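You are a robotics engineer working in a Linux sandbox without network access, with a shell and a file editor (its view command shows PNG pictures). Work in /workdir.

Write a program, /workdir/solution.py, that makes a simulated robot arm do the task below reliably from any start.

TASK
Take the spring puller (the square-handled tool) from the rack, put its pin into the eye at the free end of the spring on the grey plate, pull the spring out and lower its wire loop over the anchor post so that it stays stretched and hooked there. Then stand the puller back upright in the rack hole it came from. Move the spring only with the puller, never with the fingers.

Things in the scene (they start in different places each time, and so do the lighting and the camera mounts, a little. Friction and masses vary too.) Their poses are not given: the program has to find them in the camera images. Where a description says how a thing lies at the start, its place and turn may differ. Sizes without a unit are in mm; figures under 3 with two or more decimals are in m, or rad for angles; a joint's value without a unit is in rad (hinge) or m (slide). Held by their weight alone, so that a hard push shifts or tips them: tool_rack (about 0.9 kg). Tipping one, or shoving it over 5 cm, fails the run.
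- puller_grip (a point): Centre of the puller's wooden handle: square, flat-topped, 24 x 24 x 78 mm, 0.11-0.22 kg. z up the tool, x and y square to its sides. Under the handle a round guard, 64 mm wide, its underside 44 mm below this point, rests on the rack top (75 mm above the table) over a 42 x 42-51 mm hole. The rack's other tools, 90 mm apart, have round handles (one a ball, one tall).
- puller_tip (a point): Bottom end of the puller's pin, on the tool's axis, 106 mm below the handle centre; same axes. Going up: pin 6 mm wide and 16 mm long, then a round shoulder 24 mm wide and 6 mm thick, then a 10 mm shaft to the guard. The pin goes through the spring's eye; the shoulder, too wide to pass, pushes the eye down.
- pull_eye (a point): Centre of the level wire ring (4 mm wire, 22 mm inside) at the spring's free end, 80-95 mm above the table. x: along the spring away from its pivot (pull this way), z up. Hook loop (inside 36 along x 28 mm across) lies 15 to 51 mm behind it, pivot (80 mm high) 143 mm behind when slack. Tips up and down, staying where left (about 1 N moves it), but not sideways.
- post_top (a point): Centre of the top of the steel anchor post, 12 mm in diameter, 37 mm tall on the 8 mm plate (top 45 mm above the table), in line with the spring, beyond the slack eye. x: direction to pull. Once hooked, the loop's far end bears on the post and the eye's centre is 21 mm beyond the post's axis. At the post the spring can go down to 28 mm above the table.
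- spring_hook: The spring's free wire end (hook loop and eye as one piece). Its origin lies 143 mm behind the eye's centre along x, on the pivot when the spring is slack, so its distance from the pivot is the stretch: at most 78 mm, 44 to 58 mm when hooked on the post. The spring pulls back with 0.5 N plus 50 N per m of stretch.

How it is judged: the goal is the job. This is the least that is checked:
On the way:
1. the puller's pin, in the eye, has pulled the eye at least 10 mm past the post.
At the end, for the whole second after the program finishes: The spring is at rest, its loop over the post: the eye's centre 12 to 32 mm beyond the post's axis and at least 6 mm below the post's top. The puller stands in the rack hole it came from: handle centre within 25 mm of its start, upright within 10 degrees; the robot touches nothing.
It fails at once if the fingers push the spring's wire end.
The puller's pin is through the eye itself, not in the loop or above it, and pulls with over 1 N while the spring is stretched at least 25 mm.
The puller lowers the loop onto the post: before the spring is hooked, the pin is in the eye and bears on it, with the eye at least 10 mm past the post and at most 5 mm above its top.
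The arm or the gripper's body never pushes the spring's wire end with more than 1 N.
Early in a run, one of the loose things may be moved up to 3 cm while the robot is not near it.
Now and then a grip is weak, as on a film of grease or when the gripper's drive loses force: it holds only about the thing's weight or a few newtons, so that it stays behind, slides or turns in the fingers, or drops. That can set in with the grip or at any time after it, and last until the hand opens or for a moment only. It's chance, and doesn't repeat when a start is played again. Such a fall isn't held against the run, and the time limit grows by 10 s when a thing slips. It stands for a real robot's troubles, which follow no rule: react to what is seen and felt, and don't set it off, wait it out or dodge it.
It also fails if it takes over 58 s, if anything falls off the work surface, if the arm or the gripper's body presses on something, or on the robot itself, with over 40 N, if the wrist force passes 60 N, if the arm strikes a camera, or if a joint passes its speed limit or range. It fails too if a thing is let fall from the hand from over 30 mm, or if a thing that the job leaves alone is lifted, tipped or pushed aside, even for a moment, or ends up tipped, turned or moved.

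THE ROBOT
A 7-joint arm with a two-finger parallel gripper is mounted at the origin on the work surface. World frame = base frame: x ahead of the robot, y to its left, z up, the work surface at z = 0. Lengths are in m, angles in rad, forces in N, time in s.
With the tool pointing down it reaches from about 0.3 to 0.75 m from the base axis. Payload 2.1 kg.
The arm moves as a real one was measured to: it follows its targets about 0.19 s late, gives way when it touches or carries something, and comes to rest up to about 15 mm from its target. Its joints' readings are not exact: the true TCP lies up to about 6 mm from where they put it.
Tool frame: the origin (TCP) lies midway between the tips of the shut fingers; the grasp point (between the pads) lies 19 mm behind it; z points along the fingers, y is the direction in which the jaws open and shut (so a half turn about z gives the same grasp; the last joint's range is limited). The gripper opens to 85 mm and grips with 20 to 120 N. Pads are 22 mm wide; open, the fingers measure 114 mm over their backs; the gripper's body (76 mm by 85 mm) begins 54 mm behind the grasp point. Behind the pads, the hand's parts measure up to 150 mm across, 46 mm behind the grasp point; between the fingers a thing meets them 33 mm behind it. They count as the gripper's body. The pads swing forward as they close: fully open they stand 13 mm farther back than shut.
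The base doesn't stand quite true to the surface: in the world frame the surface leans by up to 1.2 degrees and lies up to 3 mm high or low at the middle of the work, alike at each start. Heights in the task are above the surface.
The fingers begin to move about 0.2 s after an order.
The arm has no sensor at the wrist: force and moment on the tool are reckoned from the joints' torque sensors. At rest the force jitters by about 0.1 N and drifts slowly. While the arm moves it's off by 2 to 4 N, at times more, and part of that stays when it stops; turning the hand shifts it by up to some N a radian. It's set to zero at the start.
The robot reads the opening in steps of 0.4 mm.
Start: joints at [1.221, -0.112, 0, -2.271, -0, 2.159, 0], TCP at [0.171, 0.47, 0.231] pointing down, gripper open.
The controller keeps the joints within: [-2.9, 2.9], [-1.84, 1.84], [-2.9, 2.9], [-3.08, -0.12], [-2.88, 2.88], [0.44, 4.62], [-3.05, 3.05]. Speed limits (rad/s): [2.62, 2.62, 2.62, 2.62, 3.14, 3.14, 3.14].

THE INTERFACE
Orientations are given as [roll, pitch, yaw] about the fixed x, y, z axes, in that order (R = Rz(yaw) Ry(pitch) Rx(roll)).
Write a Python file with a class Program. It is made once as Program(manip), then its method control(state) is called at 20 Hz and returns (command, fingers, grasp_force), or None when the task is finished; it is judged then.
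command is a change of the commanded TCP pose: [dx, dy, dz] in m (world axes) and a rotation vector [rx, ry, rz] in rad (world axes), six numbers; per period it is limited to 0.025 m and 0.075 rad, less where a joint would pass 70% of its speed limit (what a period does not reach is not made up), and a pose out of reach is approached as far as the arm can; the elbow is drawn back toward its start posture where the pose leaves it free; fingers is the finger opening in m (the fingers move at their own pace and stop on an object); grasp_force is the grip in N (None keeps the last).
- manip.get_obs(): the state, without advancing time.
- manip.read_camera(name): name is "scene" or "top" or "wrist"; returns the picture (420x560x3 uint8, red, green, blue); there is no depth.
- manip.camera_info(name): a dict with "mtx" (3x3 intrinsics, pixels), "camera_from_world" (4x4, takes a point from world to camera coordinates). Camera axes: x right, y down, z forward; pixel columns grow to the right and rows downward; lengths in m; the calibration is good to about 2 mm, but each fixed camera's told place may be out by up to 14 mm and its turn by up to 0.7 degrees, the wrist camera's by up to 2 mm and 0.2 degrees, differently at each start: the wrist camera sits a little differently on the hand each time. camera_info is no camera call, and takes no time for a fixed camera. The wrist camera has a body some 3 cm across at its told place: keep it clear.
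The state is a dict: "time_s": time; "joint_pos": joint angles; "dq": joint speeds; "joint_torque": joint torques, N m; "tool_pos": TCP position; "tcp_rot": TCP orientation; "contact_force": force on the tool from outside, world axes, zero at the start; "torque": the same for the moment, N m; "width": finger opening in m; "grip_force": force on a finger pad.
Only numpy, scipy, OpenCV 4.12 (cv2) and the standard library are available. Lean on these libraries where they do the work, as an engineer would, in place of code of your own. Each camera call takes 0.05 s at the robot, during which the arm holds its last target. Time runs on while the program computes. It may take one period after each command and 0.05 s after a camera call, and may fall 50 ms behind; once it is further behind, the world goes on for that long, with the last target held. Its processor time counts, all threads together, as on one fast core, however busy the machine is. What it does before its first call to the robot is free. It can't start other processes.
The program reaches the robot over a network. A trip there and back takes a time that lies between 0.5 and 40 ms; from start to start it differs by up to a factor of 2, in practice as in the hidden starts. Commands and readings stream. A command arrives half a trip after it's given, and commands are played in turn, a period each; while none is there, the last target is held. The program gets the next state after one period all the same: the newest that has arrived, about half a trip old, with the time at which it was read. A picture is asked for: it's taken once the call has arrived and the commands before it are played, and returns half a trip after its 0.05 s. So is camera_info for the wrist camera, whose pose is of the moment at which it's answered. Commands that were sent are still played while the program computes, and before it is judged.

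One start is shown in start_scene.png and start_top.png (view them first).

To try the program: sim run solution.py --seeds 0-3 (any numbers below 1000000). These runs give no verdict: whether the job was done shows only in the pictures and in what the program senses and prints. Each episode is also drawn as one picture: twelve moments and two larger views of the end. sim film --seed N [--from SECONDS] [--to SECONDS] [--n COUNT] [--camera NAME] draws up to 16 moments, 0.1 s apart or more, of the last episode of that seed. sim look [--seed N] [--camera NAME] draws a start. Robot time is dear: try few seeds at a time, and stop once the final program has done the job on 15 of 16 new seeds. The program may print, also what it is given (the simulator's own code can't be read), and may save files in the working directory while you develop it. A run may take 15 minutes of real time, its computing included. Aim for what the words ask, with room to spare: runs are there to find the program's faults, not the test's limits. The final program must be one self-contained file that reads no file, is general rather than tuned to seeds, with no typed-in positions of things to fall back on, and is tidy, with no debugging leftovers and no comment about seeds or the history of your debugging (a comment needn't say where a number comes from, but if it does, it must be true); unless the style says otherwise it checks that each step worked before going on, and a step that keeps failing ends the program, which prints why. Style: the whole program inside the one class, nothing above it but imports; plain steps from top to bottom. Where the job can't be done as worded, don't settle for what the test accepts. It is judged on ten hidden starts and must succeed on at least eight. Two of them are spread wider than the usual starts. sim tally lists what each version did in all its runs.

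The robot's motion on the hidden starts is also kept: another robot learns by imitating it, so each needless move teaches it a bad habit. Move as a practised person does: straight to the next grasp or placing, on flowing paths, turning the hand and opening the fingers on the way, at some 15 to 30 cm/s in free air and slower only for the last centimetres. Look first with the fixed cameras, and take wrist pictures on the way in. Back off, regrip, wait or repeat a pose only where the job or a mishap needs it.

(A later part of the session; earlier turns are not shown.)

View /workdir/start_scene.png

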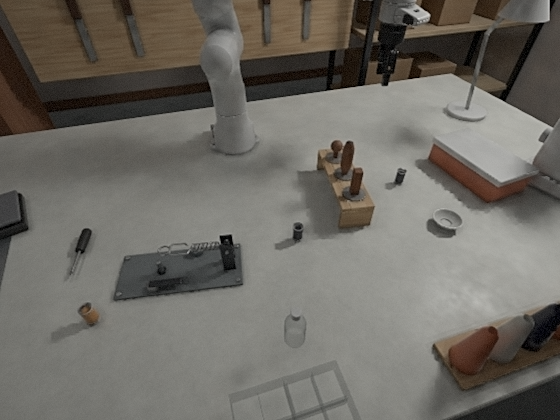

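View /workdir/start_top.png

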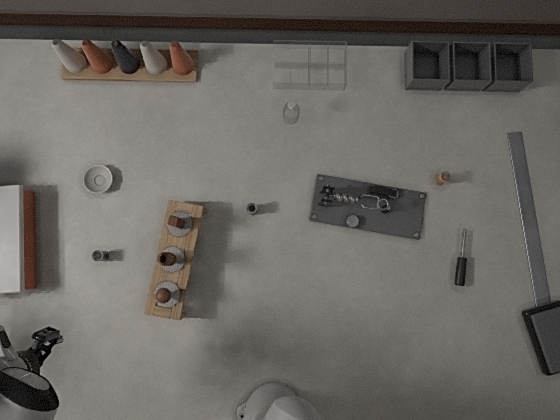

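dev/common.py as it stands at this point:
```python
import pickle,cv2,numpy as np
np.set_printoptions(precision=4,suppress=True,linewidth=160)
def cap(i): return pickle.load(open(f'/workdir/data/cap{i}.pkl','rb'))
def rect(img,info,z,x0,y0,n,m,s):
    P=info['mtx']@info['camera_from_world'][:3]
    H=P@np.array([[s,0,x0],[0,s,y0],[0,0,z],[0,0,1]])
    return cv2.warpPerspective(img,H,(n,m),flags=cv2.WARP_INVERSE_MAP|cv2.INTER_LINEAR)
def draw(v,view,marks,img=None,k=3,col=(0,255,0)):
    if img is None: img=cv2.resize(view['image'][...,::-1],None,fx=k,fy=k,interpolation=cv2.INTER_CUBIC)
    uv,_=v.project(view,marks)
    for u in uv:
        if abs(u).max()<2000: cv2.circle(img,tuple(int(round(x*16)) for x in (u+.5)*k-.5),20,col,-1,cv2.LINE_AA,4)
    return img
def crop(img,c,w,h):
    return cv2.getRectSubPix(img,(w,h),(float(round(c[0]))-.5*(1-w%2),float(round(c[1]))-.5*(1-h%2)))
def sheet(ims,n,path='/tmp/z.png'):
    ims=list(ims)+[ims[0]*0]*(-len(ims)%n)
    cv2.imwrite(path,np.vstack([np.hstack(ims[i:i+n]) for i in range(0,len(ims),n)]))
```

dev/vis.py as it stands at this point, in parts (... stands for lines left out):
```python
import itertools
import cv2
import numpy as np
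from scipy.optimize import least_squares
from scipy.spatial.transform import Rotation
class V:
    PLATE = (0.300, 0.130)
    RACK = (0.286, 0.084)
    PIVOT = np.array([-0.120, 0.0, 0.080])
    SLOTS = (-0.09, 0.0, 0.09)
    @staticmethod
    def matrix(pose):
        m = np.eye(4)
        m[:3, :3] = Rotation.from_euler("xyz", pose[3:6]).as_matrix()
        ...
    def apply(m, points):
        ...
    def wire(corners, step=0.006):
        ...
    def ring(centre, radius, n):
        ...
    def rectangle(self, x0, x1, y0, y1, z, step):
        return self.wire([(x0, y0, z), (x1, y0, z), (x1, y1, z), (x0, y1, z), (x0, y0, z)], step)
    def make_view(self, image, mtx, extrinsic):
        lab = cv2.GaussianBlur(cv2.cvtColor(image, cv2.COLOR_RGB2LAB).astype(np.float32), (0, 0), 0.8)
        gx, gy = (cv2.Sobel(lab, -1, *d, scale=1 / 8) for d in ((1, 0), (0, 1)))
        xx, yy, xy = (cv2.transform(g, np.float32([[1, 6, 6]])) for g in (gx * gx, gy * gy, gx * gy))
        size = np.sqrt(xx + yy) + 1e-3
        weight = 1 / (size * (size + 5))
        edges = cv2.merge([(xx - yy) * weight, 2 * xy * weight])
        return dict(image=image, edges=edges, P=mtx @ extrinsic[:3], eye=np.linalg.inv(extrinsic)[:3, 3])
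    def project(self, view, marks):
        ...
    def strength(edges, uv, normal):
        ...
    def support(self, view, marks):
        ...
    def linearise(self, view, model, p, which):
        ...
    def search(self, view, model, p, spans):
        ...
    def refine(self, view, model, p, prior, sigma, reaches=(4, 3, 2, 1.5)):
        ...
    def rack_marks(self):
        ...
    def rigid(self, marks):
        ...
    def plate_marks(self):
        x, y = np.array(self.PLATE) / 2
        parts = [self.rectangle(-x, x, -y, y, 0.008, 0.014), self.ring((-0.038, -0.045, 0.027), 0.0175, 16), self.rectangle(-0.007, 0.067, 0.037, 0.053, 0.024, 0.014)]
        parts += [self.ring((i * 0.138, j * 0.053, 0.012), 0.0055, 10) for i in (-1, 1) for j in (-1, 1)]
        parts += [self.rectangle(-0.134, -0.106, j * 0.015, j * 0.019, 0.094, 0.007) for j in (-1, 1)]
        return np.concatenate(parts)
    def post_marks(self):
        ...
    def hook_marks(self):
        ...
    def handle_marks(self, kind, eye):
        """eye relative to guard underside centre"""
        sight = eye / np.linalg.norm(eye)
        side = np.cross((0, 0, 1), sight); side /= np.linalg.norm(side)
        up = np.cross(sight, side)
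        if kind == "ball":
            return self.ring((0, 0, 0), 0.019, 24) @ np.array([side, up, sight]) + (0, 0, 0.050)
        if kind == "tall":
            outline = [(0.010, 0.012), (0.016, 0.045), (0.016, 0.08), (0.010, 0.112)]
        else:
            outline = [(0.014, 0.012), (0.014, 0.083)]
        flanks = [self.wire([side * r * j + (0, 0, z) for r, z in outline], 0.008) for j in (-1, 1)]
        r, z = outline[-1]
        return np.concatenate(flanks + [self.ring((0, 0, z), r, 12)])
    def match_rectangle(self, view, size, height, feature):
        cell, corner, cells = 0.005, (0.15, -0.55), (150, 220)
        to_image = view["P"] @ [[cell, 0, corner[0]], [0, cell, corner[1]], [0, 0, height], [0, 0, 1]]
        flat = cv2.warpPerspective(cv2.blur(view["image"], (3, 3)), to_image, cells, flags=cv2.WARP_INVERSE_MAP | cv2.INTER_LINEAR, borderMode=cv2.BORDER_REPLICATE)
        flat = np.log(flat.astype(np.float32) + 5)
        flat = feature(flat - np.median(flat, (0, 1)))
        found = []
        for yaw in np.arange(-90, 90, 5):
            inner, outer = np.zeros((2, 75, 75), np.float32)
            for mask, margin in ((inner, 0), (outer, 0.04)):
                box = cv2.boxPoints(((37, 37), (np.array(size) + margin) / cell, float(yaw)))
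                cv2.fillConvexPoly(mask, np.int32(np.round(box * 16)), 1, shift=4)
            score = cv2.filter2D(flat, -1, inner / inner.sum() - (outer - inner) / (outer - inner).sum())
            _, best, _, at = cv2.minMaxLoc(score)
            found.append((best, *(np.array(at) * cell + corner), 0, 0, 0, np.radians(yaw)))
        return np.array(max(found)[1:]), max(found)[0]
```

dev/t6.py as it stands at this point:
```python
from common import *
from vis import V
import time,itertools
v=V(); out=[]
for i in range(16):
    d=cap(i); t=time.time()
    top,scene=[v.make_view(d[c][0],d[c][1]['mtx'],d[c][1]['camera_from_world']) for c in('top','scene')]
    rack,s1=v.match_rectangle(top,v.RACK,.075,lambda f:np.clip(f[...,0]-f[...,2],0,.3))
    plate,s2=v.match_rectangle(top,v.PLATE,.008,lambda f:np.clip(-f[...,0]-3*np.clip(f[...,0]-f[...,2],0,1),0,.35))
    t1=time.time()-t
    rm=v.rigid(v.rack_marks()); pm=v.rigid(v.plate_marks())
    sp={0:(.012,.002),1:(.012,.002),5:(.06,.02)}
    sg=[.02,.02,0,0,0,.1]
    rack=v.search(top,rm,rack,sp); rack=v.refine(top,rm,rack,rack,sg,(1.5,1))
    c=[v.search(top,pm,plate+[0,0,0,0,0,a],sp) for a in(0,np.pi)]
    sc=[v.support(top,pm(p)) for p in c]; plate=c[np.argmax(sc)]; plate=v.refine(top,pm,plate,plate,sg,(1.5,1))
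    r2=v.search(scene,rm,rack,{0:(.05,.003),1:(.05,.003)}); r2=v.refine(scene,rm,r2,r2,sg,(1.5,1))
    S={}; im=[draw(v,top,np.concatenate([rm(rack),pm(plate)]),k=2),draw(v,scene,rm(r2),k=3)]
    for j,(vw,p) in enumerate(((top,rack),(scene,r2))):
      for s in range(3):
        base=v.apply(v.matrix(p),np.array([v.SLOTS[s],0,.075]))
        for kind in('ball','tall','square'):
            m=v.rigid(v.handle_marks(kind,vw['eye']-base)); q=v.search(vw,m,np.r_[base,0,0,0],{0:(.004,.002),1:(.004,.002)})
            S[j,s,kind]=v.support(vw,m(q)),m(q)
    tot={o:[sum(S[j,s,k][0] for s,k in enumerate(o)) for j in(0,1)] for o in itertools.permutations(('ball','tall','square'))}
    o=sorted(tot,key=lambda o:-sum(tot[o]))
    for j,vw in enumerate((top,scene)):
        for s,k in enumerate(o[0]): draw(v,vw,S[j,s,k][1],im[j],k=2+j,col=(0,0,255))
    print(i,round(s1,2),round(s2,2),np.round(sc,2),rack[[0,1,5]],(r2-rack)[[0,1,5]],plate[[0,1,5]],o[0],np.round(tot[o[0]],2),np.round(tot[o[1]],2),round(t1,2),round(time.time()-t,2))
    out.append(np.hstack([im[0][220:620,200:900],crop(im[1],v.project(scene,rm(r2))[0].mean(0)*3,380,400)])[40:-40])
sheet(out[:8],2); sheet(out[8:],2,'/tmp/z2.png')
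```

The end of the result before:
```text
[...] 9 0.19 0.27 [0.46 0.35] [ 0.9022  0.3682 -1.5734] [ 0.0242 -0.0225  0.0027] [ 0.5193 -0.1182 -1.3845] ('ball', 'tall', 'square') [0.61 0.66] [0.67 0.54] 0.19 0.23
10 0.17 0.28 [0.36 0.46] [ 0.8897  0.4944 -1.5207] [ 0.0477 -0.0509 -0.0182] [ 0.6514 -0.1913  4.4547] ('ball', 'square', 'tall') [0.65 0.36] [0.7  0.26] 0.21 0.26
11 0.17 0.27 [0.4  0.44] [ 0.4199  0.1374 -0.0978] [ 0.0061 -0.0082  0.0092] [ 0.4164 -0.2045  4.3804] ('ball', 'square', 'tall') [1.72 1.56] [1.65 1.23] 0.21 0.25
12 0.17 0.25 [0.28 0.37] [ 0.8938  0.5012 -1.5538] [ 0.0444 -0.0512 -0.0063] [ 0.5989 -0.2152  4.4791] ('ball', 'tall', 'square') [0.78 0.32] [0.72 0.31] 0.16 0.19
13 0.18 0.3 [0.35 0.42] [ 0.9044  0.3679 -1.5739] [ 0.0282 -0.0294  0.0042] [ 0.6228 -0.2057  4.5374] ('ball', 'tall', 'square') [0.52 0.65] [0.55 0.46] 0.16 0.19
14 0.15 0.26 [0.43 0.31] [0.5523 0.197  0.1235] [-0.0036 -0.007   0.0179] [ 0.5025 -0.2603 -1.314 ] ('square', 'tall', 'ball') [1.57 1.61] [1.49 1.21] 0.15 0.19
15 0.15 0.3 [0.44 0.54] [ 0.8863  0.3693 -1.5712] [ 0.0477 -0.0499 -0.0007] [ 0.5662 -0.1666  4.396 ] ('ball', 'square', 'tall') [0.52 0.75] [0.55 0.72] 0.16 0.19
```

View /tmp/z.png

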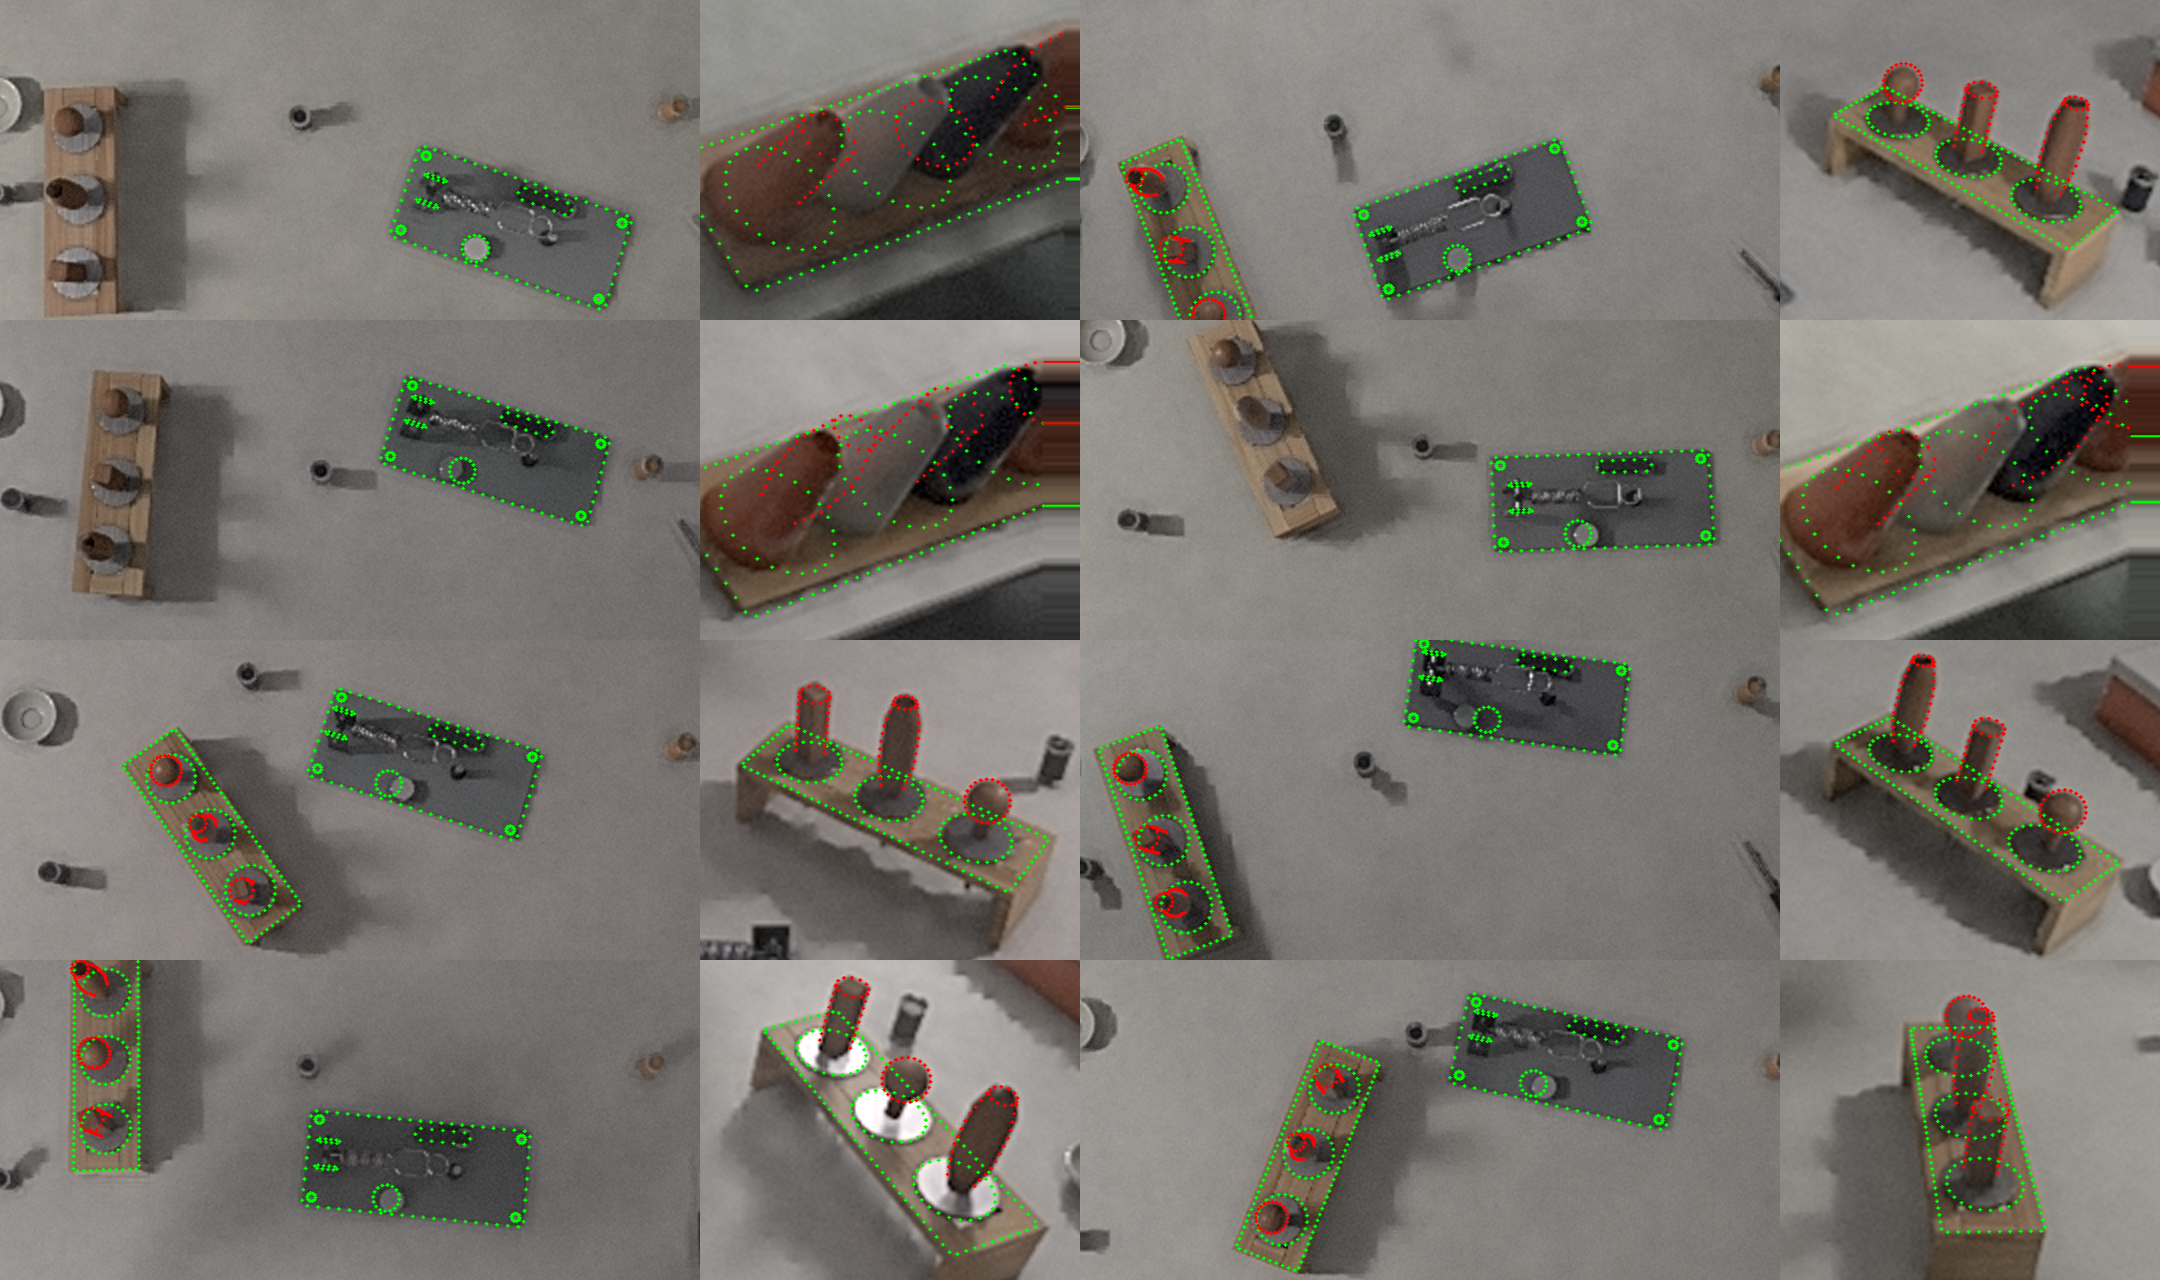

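```bash
cd /workdir/dev; python3 - <<'E'
s=open('vis.py').read()
s=s.replace(" self.ring((-0.038, -0.045, 0.027), 0.0175, 16),","")
s=s.replace("        found = []\n","        reach = np.hypot(*np.meshgrid(*(c + cell * np.arange(n) for c, n in zip(corner, cells))))\n        found = []\n")
s=s.replace("minMaxLoc(score)","minMaxLoc(score, np.uint8((reach > 0.25) & (reach < 0.82)))")
s=s.replace("extrinsic):","extrinsic, colour=6):").replace("[[1, 6, 6]]","[[1, colour, colour]]")
s=s.replace("(0.286, 0.084)","(0.286, 0.082)").replace("0.050)","0.048)").replace("(0.010, 0.112)","(0.009, 0.112)").replace("(0.014, 0.012), (0.014, 0.083)","(0.0145, 0.012), (0.0145, 0.082)")
open('vis.py','w').write(s)
E
sed -i "s/d\[c\]\[1\]\['camera_from_world'\])/d[c][1]['camera_from_world'],int(__import__('sys').argv[1]))/" t6.py; python3 t6.py 6 | cut -c1-200; python3 t6.py 25
```

View /tmp/z2.png

```text
0 0.14 0.25 [0.35 0.47] [0.4798 0.348  0.028 ] [-0.0273  0.0024  0.0017] [ 0.443  -0.2156  4.3633] ('square', 'tall', 'ball') [1.57 1.77] [1.41 1.36] 0.4 0.45
1 0.17 0.28 [0.47 0.38] [0.4    0.3358 0.3903] [ 0.0169 -0.0226  0.0101] [ 0.4418 -0.0319 -1.2589] ('ball', 'square', 'tall') [1.31 1.58] [1.16 1.15] 0.18 0.22
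2 0.16 0.27 [0.31 0.45] [ 0.5253  0.3027 -0.0472] [-0.0175  0.0049 -0.0009] [ 0.587  -0.2022  4.4228] ('tall', 'square', 'ball') [1.64 1.69] [1.53 1.22] 0.19 0.23
3 0.13 0.27 [0.45 0.32] [0.5735 0.2405 0.4611] [0.0024 0.0072 0.0047] [ 0.4875 -0.217  -1.5143] ('square', 'tall', 'ball') [1.51 1.93] [1.39 1.48] 0.19 0.23
4 0.16 0.29 [0.37 0.44] [0.4706 0.2044 0.619 ] [-0.0087 -0.0004  0.0016] [ 0.5796 -0.0805  4.4042] ('square', 'tall', 'ball') [1.16 1.68] [1.24 1.28] 0.19 0.23
5 0.14 0.31 [0.42 0.49] [0.4658 0.3404 0.3383] [-0.0054 -0.0001  0.0024] [ 0.6646 -0.1231  4.5542] ('tall', 'square', 'ball') [1.5  1.47] [1.37 1.1 ] 0.19 0.24
6 0.16 0.2 [0.4  0.49] [0.5978 0.3165 0.079 ] [-0.0007  0.0089 -0.0038] [ 0.4679 -0.0959  4.6297] ('square', 'ball', 'tall') [1.42 1.85] [1.24 1.52] 0.19 0.24
7 0.17 0.27 [0.36 0.46] [ 0.4696  0.1753 -0.3283] [-0.0086  0.0119 -0.0216] [ 0.617  -0.1592  4.519 ] ('ball', 'tall', 'square') [1.17 1.2 ] [1.25 1.02] 0.21 0.25
8 0.14 0.29 [0.6  0.44] [0.5178 0.2585 0.0296] [ 0.013  -0.0012  0.0175] [ 0.5345 -0.2282 -1.376 ] ('square', 'ball', 'tall') [1.66 1.83] [1.48 1.39] 0.18 0.23
9 0.13 0.27 [0.5  0.37] [0.5666 0.252  0.5697] [-0.0262 -0.0001 -0.0057] [ 0.5192 -0.1179 -1.3842] ('square', 'tall', 'ball') [1.77 1.72] [1.69 1.3 ] 0.19 0.25
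10 0.14 0.28 [0.39 0.47] [ 0.5228  0.2335 -0.0231] [-0.0011  0.0129  0.0025] [ 0.6514 -0.1914  4.4557] ('tall', 'ball', 'square') [1.17 1.68] [1.14 1.34] 0.23 0.26
11 0.16 0.27 [0.43 0.52] [ 0.4193  0.1366 -0.0893] [ 0.0066 -0.0083 -0.0013] [ 0.4164 -0.2043  4.381 ] ('ball', 'square', 'tall') [1.69 1.59] [1.68 1.22] 0.17 0.21
12 0.16 0.25 [0.3  0.42] [0.5094 0.2975 0.258 ] [ 0.0111 -0.0217  0.0073] [ 0.5989 -0.2152  4.4793] ('square', 'ball', 'tall') [1.44 1.68] [1.25 1.2 ] 0.18 0.22
13 0.15 0.3 [0.37 0.5 ] [0.5149 0.162  0.1229] [-0.0177 -0.0085  0.0022] [ 0.6228 -0.2057  4.5377] ('square', 'ball', 'tall') [1.57 1.53] [1.61 1.12] 0.18 0.22
14 0.15 0.26 [0.44 0.33] [0.549  0.1935 0.1405] [-0.     -0.0042  0.003 ] [ 0.5024 -0.2616 -1.3115] ('square', 'tall', 'ball') [1.56 1.63] [1.5  1.21] 0.18 0.22
15 0.12 0.3 [0.48 0.55] [0.5127 0.3475 0.1925] [ 0.0014 -0.0134  0.01  ] [ 0.5661 -0.1666  4.3957] ('tall', 'square', 'ball') [1.59 1.52] [1.4 1.2] 0.18 0.22
0 0.14 0.25 [0.36 0.49] [0.4826 0.3401 0.023 ] [-0.0306  0.0104  0.0039] [ 0.443  -0.2157  4.3627] ('square', 'tall', 'ball') [1.84 1.8 ] [1.6  1.39] 0.39 0.44
1 0.17 0.28 [0.47 0.38] [0.4002 0.3323 0.4364] [ 0.0162 -0.0184 -0.018 ] [ 0.4418 -0.0319 -1.2587] ('ball', 'square', 'tall') [1.61 1.67] [1.44 1.28] 0.22 0.28
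2 0.16 0.27 [0.31 0.45] [ 0.5249  0.304  -0.0663] [-0.0177  0.0047 -0.0025] [ 0.587  -0.2023  4.4219] ('tall', 'square', 'ball') [1.68 1.69] [1.57 1.26] 0.21 0.25
3 0.13 0.27 [0.46 0.33] [0.5765 0.2435 0.4665] [-0.0004  0.0045  0.0013] [ 0.4875 -0.217  -1.5136] ('square', 'tall', 'ball') [1.57 1.92] [1.41 1.46] 0.25 0.31
4 0.16 0.29 [0.37 0.44] [0.4713 0.2036 0.6065] [-0.0085  0.0018  0.0062] [ 0.5794 -0.0804  4.4018] ('square', 'tall', 'ball') [1.37 1.68] [1.41 1.26] 0.18 0.23
5 0.14 0.31 [0.42 0.49] [0.4671 0.3406 0.3382] [-0.008  -0.0003  0.0057] [ 0.6645 -0.1231  4.5534] ('tall', 'square', 'ball') [1.51 1.55] [1.39 1.18] 0.22 0.26
6 0.16 0.2 [0.4  0.48] [0.5969 0.3131 0.0529] [ 0.0022  0.0083 -0.0115] [ 0.4679 -0.0959  4.6294] ('square', 'ball', 'tall') [1.58 1.91] [1.33 1.48] 0.19 0.23
7 0.17 0.27 [0.35 0.46] [ 0.4696  0.1757 -0.3259] [-0.0086  0.0121 -0.0191] [ 0.6169 -0.1594  4.5186] ('ball', 'tall', 'square') [1.34 1.17] [1.34 1.01] 0.18 0.24
8 0.14 0.29 [0.6  0.44] [0.5161 0.2641 0.0309] [ 0.0148 -0.0069  0.0132] [ 0.5345 -0.2282 -1.3755] ('square', 'ball', 'tall') [1.63 1.85] [1.34 1.4 ] 0.19 0.23
9 0.13 0.27 [0.51 0.38] [0.5665 0.255  0.5729] [-0.0255 -0.0028 -0.0103] [ 0.5192 -0.1181 -1.3851] ('square', 'tall', 'ball') [1.75 1.72] [1.67 1.31] 0.18 0.23
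10 0.14 0.28 [0.39 0.48] [ 0.5224  0.2338 -0.0233] [-0.0008  0.0126 -0.0017] [ 0.6513 -0.1916  4.4559] ('tall', 'ball', 'square') [1.32 1.66] [1.26 1.31] 0.18 0.22
11 0.16 0.27 [0.43 0.52] [ 0.4189  0.1417 -0.1109] [ 0.0069 -0.0139  0.0115] [ 0.4163 -0.2043  4.3816] ('ball', 'square', 'tall') [1.83 1.59] [1.82 1.19] 0.18 0.23
12 0.16 0.25 [0.31 0.43] [0.5098 0.2975 0.26  ] [ 0.0108 -0.0214  0.0044] [ 0.5991 -0.2153  4.4732] ('square', 'ball', 'tall') [1.6  1.74] [1.34 1.29] 0.17 0.22
13 0.15 0.3 [0.37 0.5 ] [0.5126 0.1648 0.1261] [-0.0152 -0.0103 -0.0112] [ 0.6226 -0.2054  4.5369] ('square', 'ball', 'tall') [1.7  1.57] [1.71 1.15] 0.2 0.24
14 0.15 0.26 [0.45 0.34] [0.5522 0.1971 0.1224] [-0.0055 -0.0079  0.0165] [ 0.5023 -0.2616 -1.3122] ('square', 'tall', 'ball') [1.58 1.58] [1.53 1.2 ] 0.16 0.2
15 0.12 0.3 [0.48 0.55] [0.513  0.3466 0.2031] [-0.0008 -0.0118  0.0043] [ 0.5661 -0.1667  4.3956] ('tall', 'square', 'ball') [1.63 1.62] [1.43 1.27] 0.17 0.23
```

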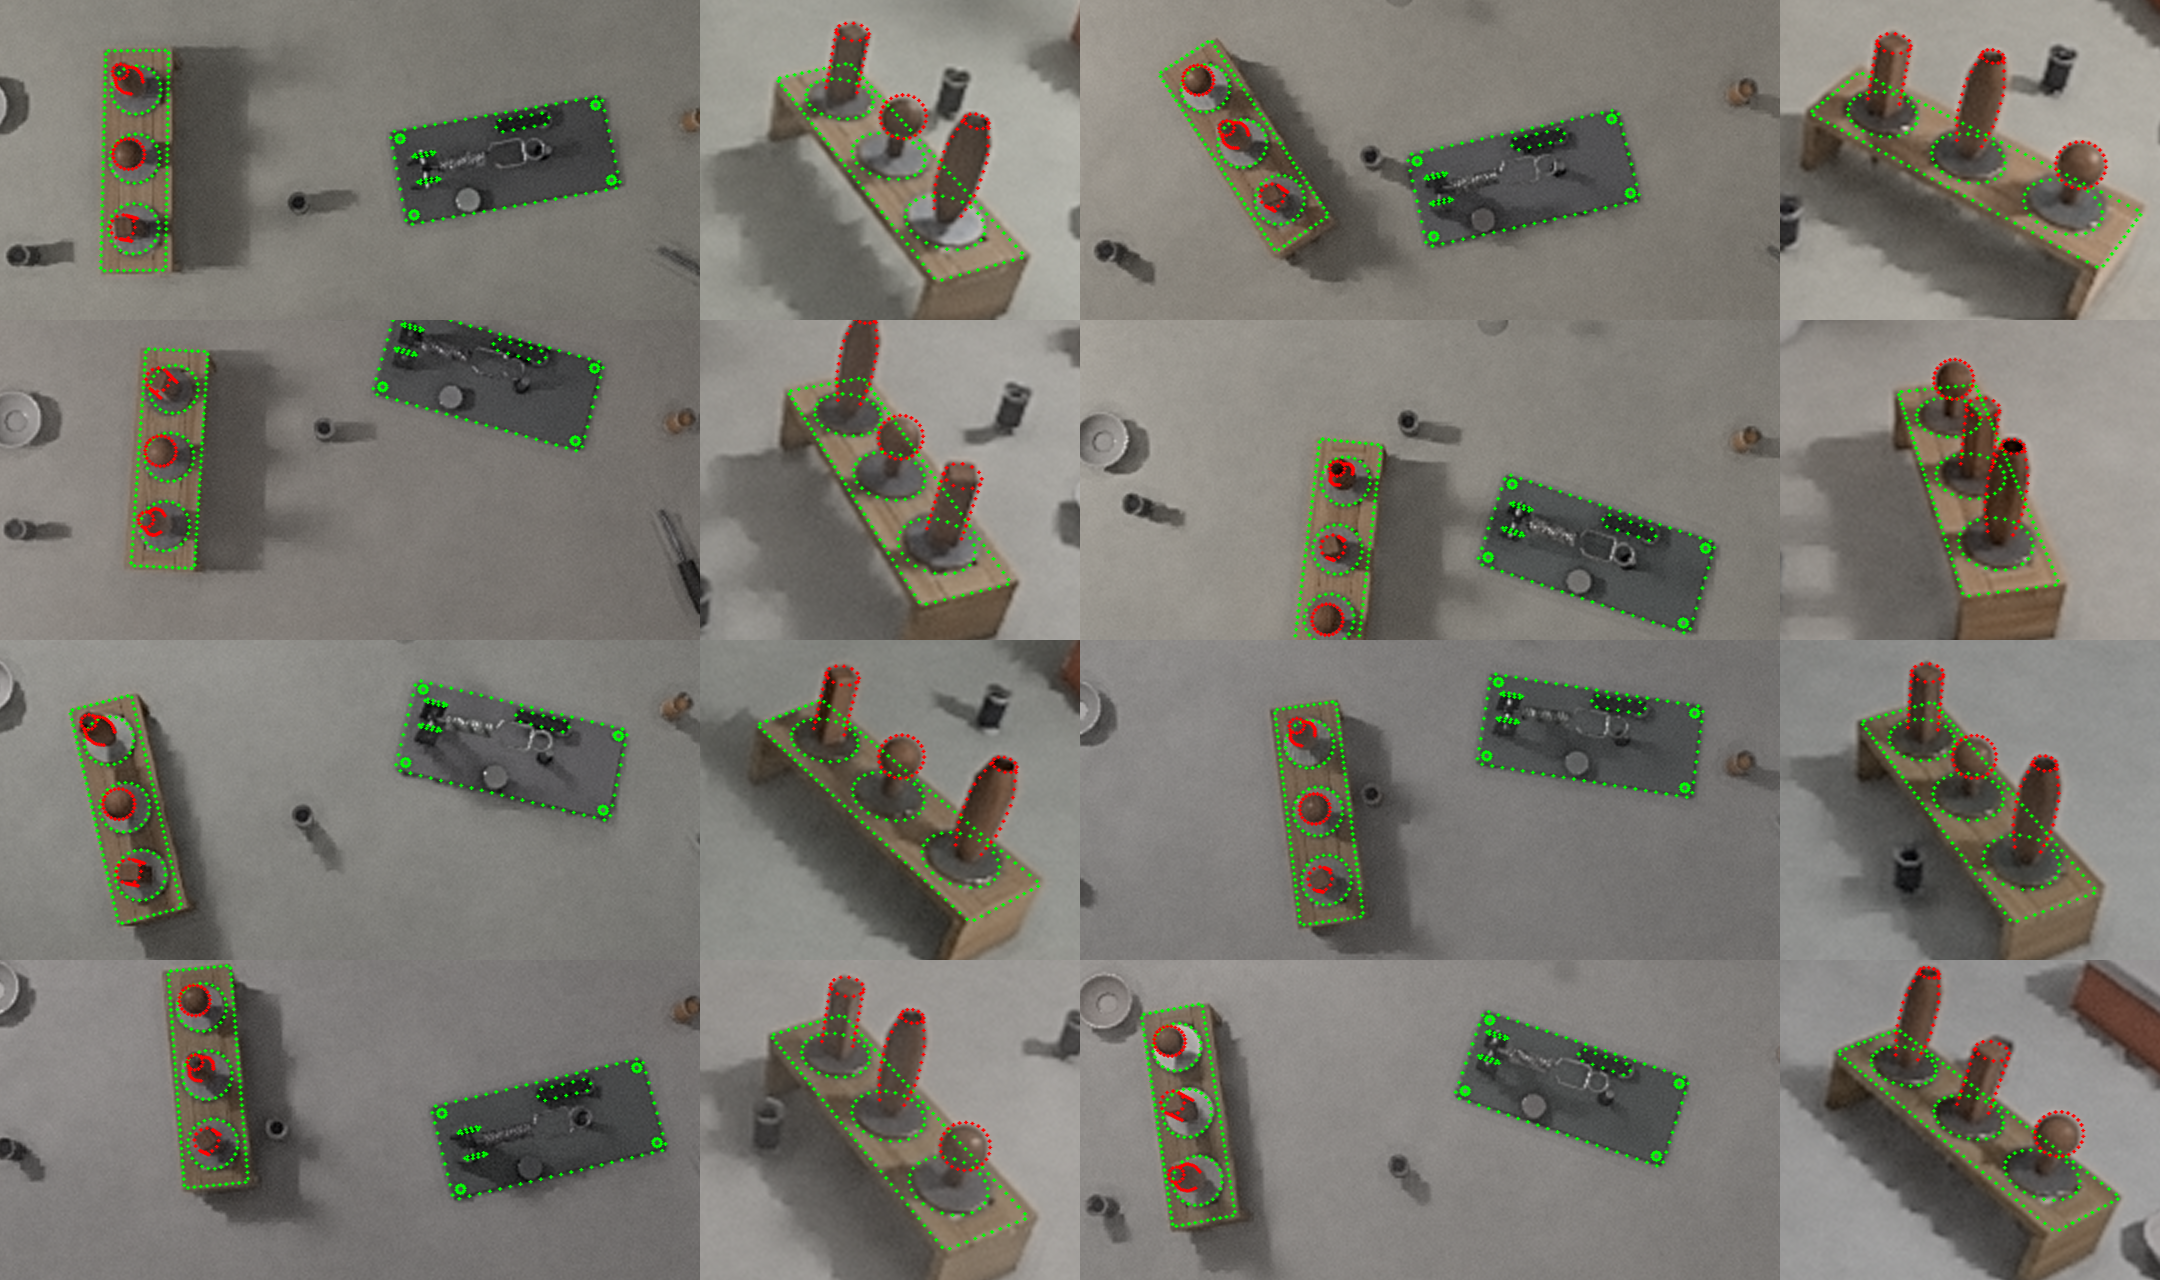

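```bash
cd /workdir/dev; cat >> vis.py <<'E'
    def puller_marks(self, eye):
        """eye in puller frame"""
        half = np.array([0.012, 0.012, 0.039])
        parts = []
        for a, b, c in ((0, 1, 2), (1, 2, 0), (2, 0, 1)):
            for i, j in itertools.product((-1, 1), repeat=2):
                if i * eye[a] > half[a] or j * eye[b] > half[b]:
                    ends = np.zeros((2, 3))
                    ends[:, a], ends[:, b], ends[:, c] = i * (half[a] - 0.0004), j * (half[b] - 0.0004), (-half[c], half[c])
                    parts.append(self.wire(ends, 0.008 if c == 2 else 0.003))
        rim = self.ring((0, 0, -0.040), 0.032, 60)
        facing = (rim[:, 0, :2] * (eye[:2] - rim[:, 0, :2])).sum(1) > 0
        rim[facing, :, 2] = -0.043
        ray = eye - rim[:, 0]
        cross = (np.array([-half, half])[:, None] - rim[:, 0]) / ray
        hidden = cross.min(0).max(1) < cross.max(0).min(1)
        hidden &= cross.max(0).min(1) > 0
        return np.concatenate(parts + [rim[~hidden]])
E
cat > t7.py <<'E'
from common import *
from vis import V
v=V(); log,pics=pickle.load(open('../data/fly.pkl','rb')); out=[]
for i in (3,4,5):
    w=v.make_view(pics[i][0],pics[i][1]['mtx'],pics[i][1]['camera_from_world'],16)
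    def m(p):
        x,y=p[6:8]/2
        r=v.rectangle(-.143,.143,-.043,.043,.075,.008)*[x/.143,y/.043,1]
        return v.apply(v.matrix(p),np.concatenate([r]+[v.ring((s,0,.078),.032,24) for s in v.SLOTS]))
    p=np.array([.482,.34,0,0,0,.02,.286,.086]); p=v.search(w,m,p,{0:(.03,.002),1:(.03,.002)}); p=v.refine(w,m,p,p,[.02,.02,.01,.01,.01,.1,.02,.02]); print(p,v.support(w,m(p)))
    im=draw(v,w,m(p),k=4)
    q=np.r_[v.apply(v.matrix(p),np.array([-.09,0,.119])),0,0,p[5]]
    for it in range(2):
        pm=v.rigid(v.puller_marks(v.apply(np.linalg.inv(v.matrix(q)),w['eye'])))
        if it==0:
            c=[v.search(w,pm,q+[0,0,0,0,0,a],{0:(.005,.001),1:(.005,.001)}) for a in np.arange(-.75,.76,.075)]
            sc=[v.support(w,pm(x)) for x in c]; print(np.round(sc,2)); q=c[np.argmax(sc)]
        else: q=v.refine(w,pm,q,q,[.01,.01,.004,.01,.01,.2],(2,1.5,1))
    print(q,v.support(w,pm(q)))
    draw(v,w,pm(q),im,k=4,col=(0,0,255)); out.append(im[440:1500,880:1520])
sheet(out,3)
out=[]
for i in (8,9,10):
    w=v.make_view(pics[i][0],pics[i][1]['mtx'],pics[i][1]['camera_from_world'],6)
    pl,po,hk=v.plate_marks(),v.post_marks(),v.hook_marks()
    def m(p):
        a=pl.copy(); a[a[:,0,2]>.09]+=[p[8],0,0]
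        a[np.isclose(a[:,0,2],.008)]*=[p[9],p[10],1]
        return v.apply(v.matrix(p),np.concatenate([a,po+[p[6],0,0],v.apply(v.matrix([*(v.PIVOT+[p[8],0,0]),0,-p[7],0]),hk+[.143,0,0])]))
    p=np.array([.443,-.2156,0,0,0,4.363,.05,.05,0,1,1]); p=v.search(w,m,p,{0:(.03,.002),1:(.03,.002)})
    p=v.search(w,m,p,{6:(.012,.001)});p=v.search(w,m,p,{7:(.07,.01),8:(.012,.001)})
    p=v.refine(w,m,p,p,[.02,.02,.01,.015,.015,.1,.01,.05,.01,.02,.02],(4,3,2,1.5,1)); print(p,v.support(w,m(p)))
    im=draw(v,w,m(p),k=4); out.append(crop(im,v.project(w,m(p))[0].mean(0)*4,1700,640))
sheet(out,1,'/tmp/z2.png')
E
python3 t7.py
```

View /tmp/z.png

View /tmp/z2.png

```text
[0.4724 0.3376 0.0065 0.0009 0.0026 0.0395 0.2854 0.0895] 0.4632199704647064
[0.3  0.32 0.34 0.35 0.4  0.46 0.48 0.46 0.47 0.48 0.45 0.43 0.41 0.39 0.37 0.34 0.33 0.31 0.28 0.27 0.27]
[ 0.3817  0.3359  0.1266  0.0084 -0.0028 -0.0491] 0.49428650736808777
[ 0.4709  0.3409  0.0053 -0.0002 -0.0003  0.039   0.2884  0.0855] 0.2500015199184418
[0.31 0.32 0.35 0.35 0.4  0.43 0.48 0.48 0.49 0.47 0.46 0.42 0.39 0.37 0.32 0.31 0.27 0.25 0.23 0.22 0.23]
[ 0.3808  0.3369  0.1253  0.0085 -0.0049 -0.1176] 0.5259149074554443
[ 0.4727  0.3369  0.0116  0.0003 -0.005   0.0373  0.2882  0.0885] 0.5147926211357117
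[0.31 0.31 0.34 0.38 0.4  0.44 0.46 0.47 0.48 0.47 0.46 0.45 0.43 0.41 0.39 0.37 0.35 0.34 0.32 0.3  0.3 ]
[ 0.3816  0.3351  0.1295  0.0065 -0.0028 -0.0683] 0.4928401708602905
[ 0.439  -0.2225  0.0052  0.0004 -0.0033  4.3735  0.0491  0.1089 -0.0003  0.9879  1.0126] 0.44502750039100647
[ 0.437  -0.2229  0.0025 -0.0075  0.0001  4.3743  0.0494  0.1048 -0.0014  0.9908  0.9986] 0.49869659543037415
[ 0.4404 -0.2232  0.001  -0.0094  0.0022  4.3674  0.0496  0.054  -0.0006  0.9972  0.9938] 0.35774853825569153
```

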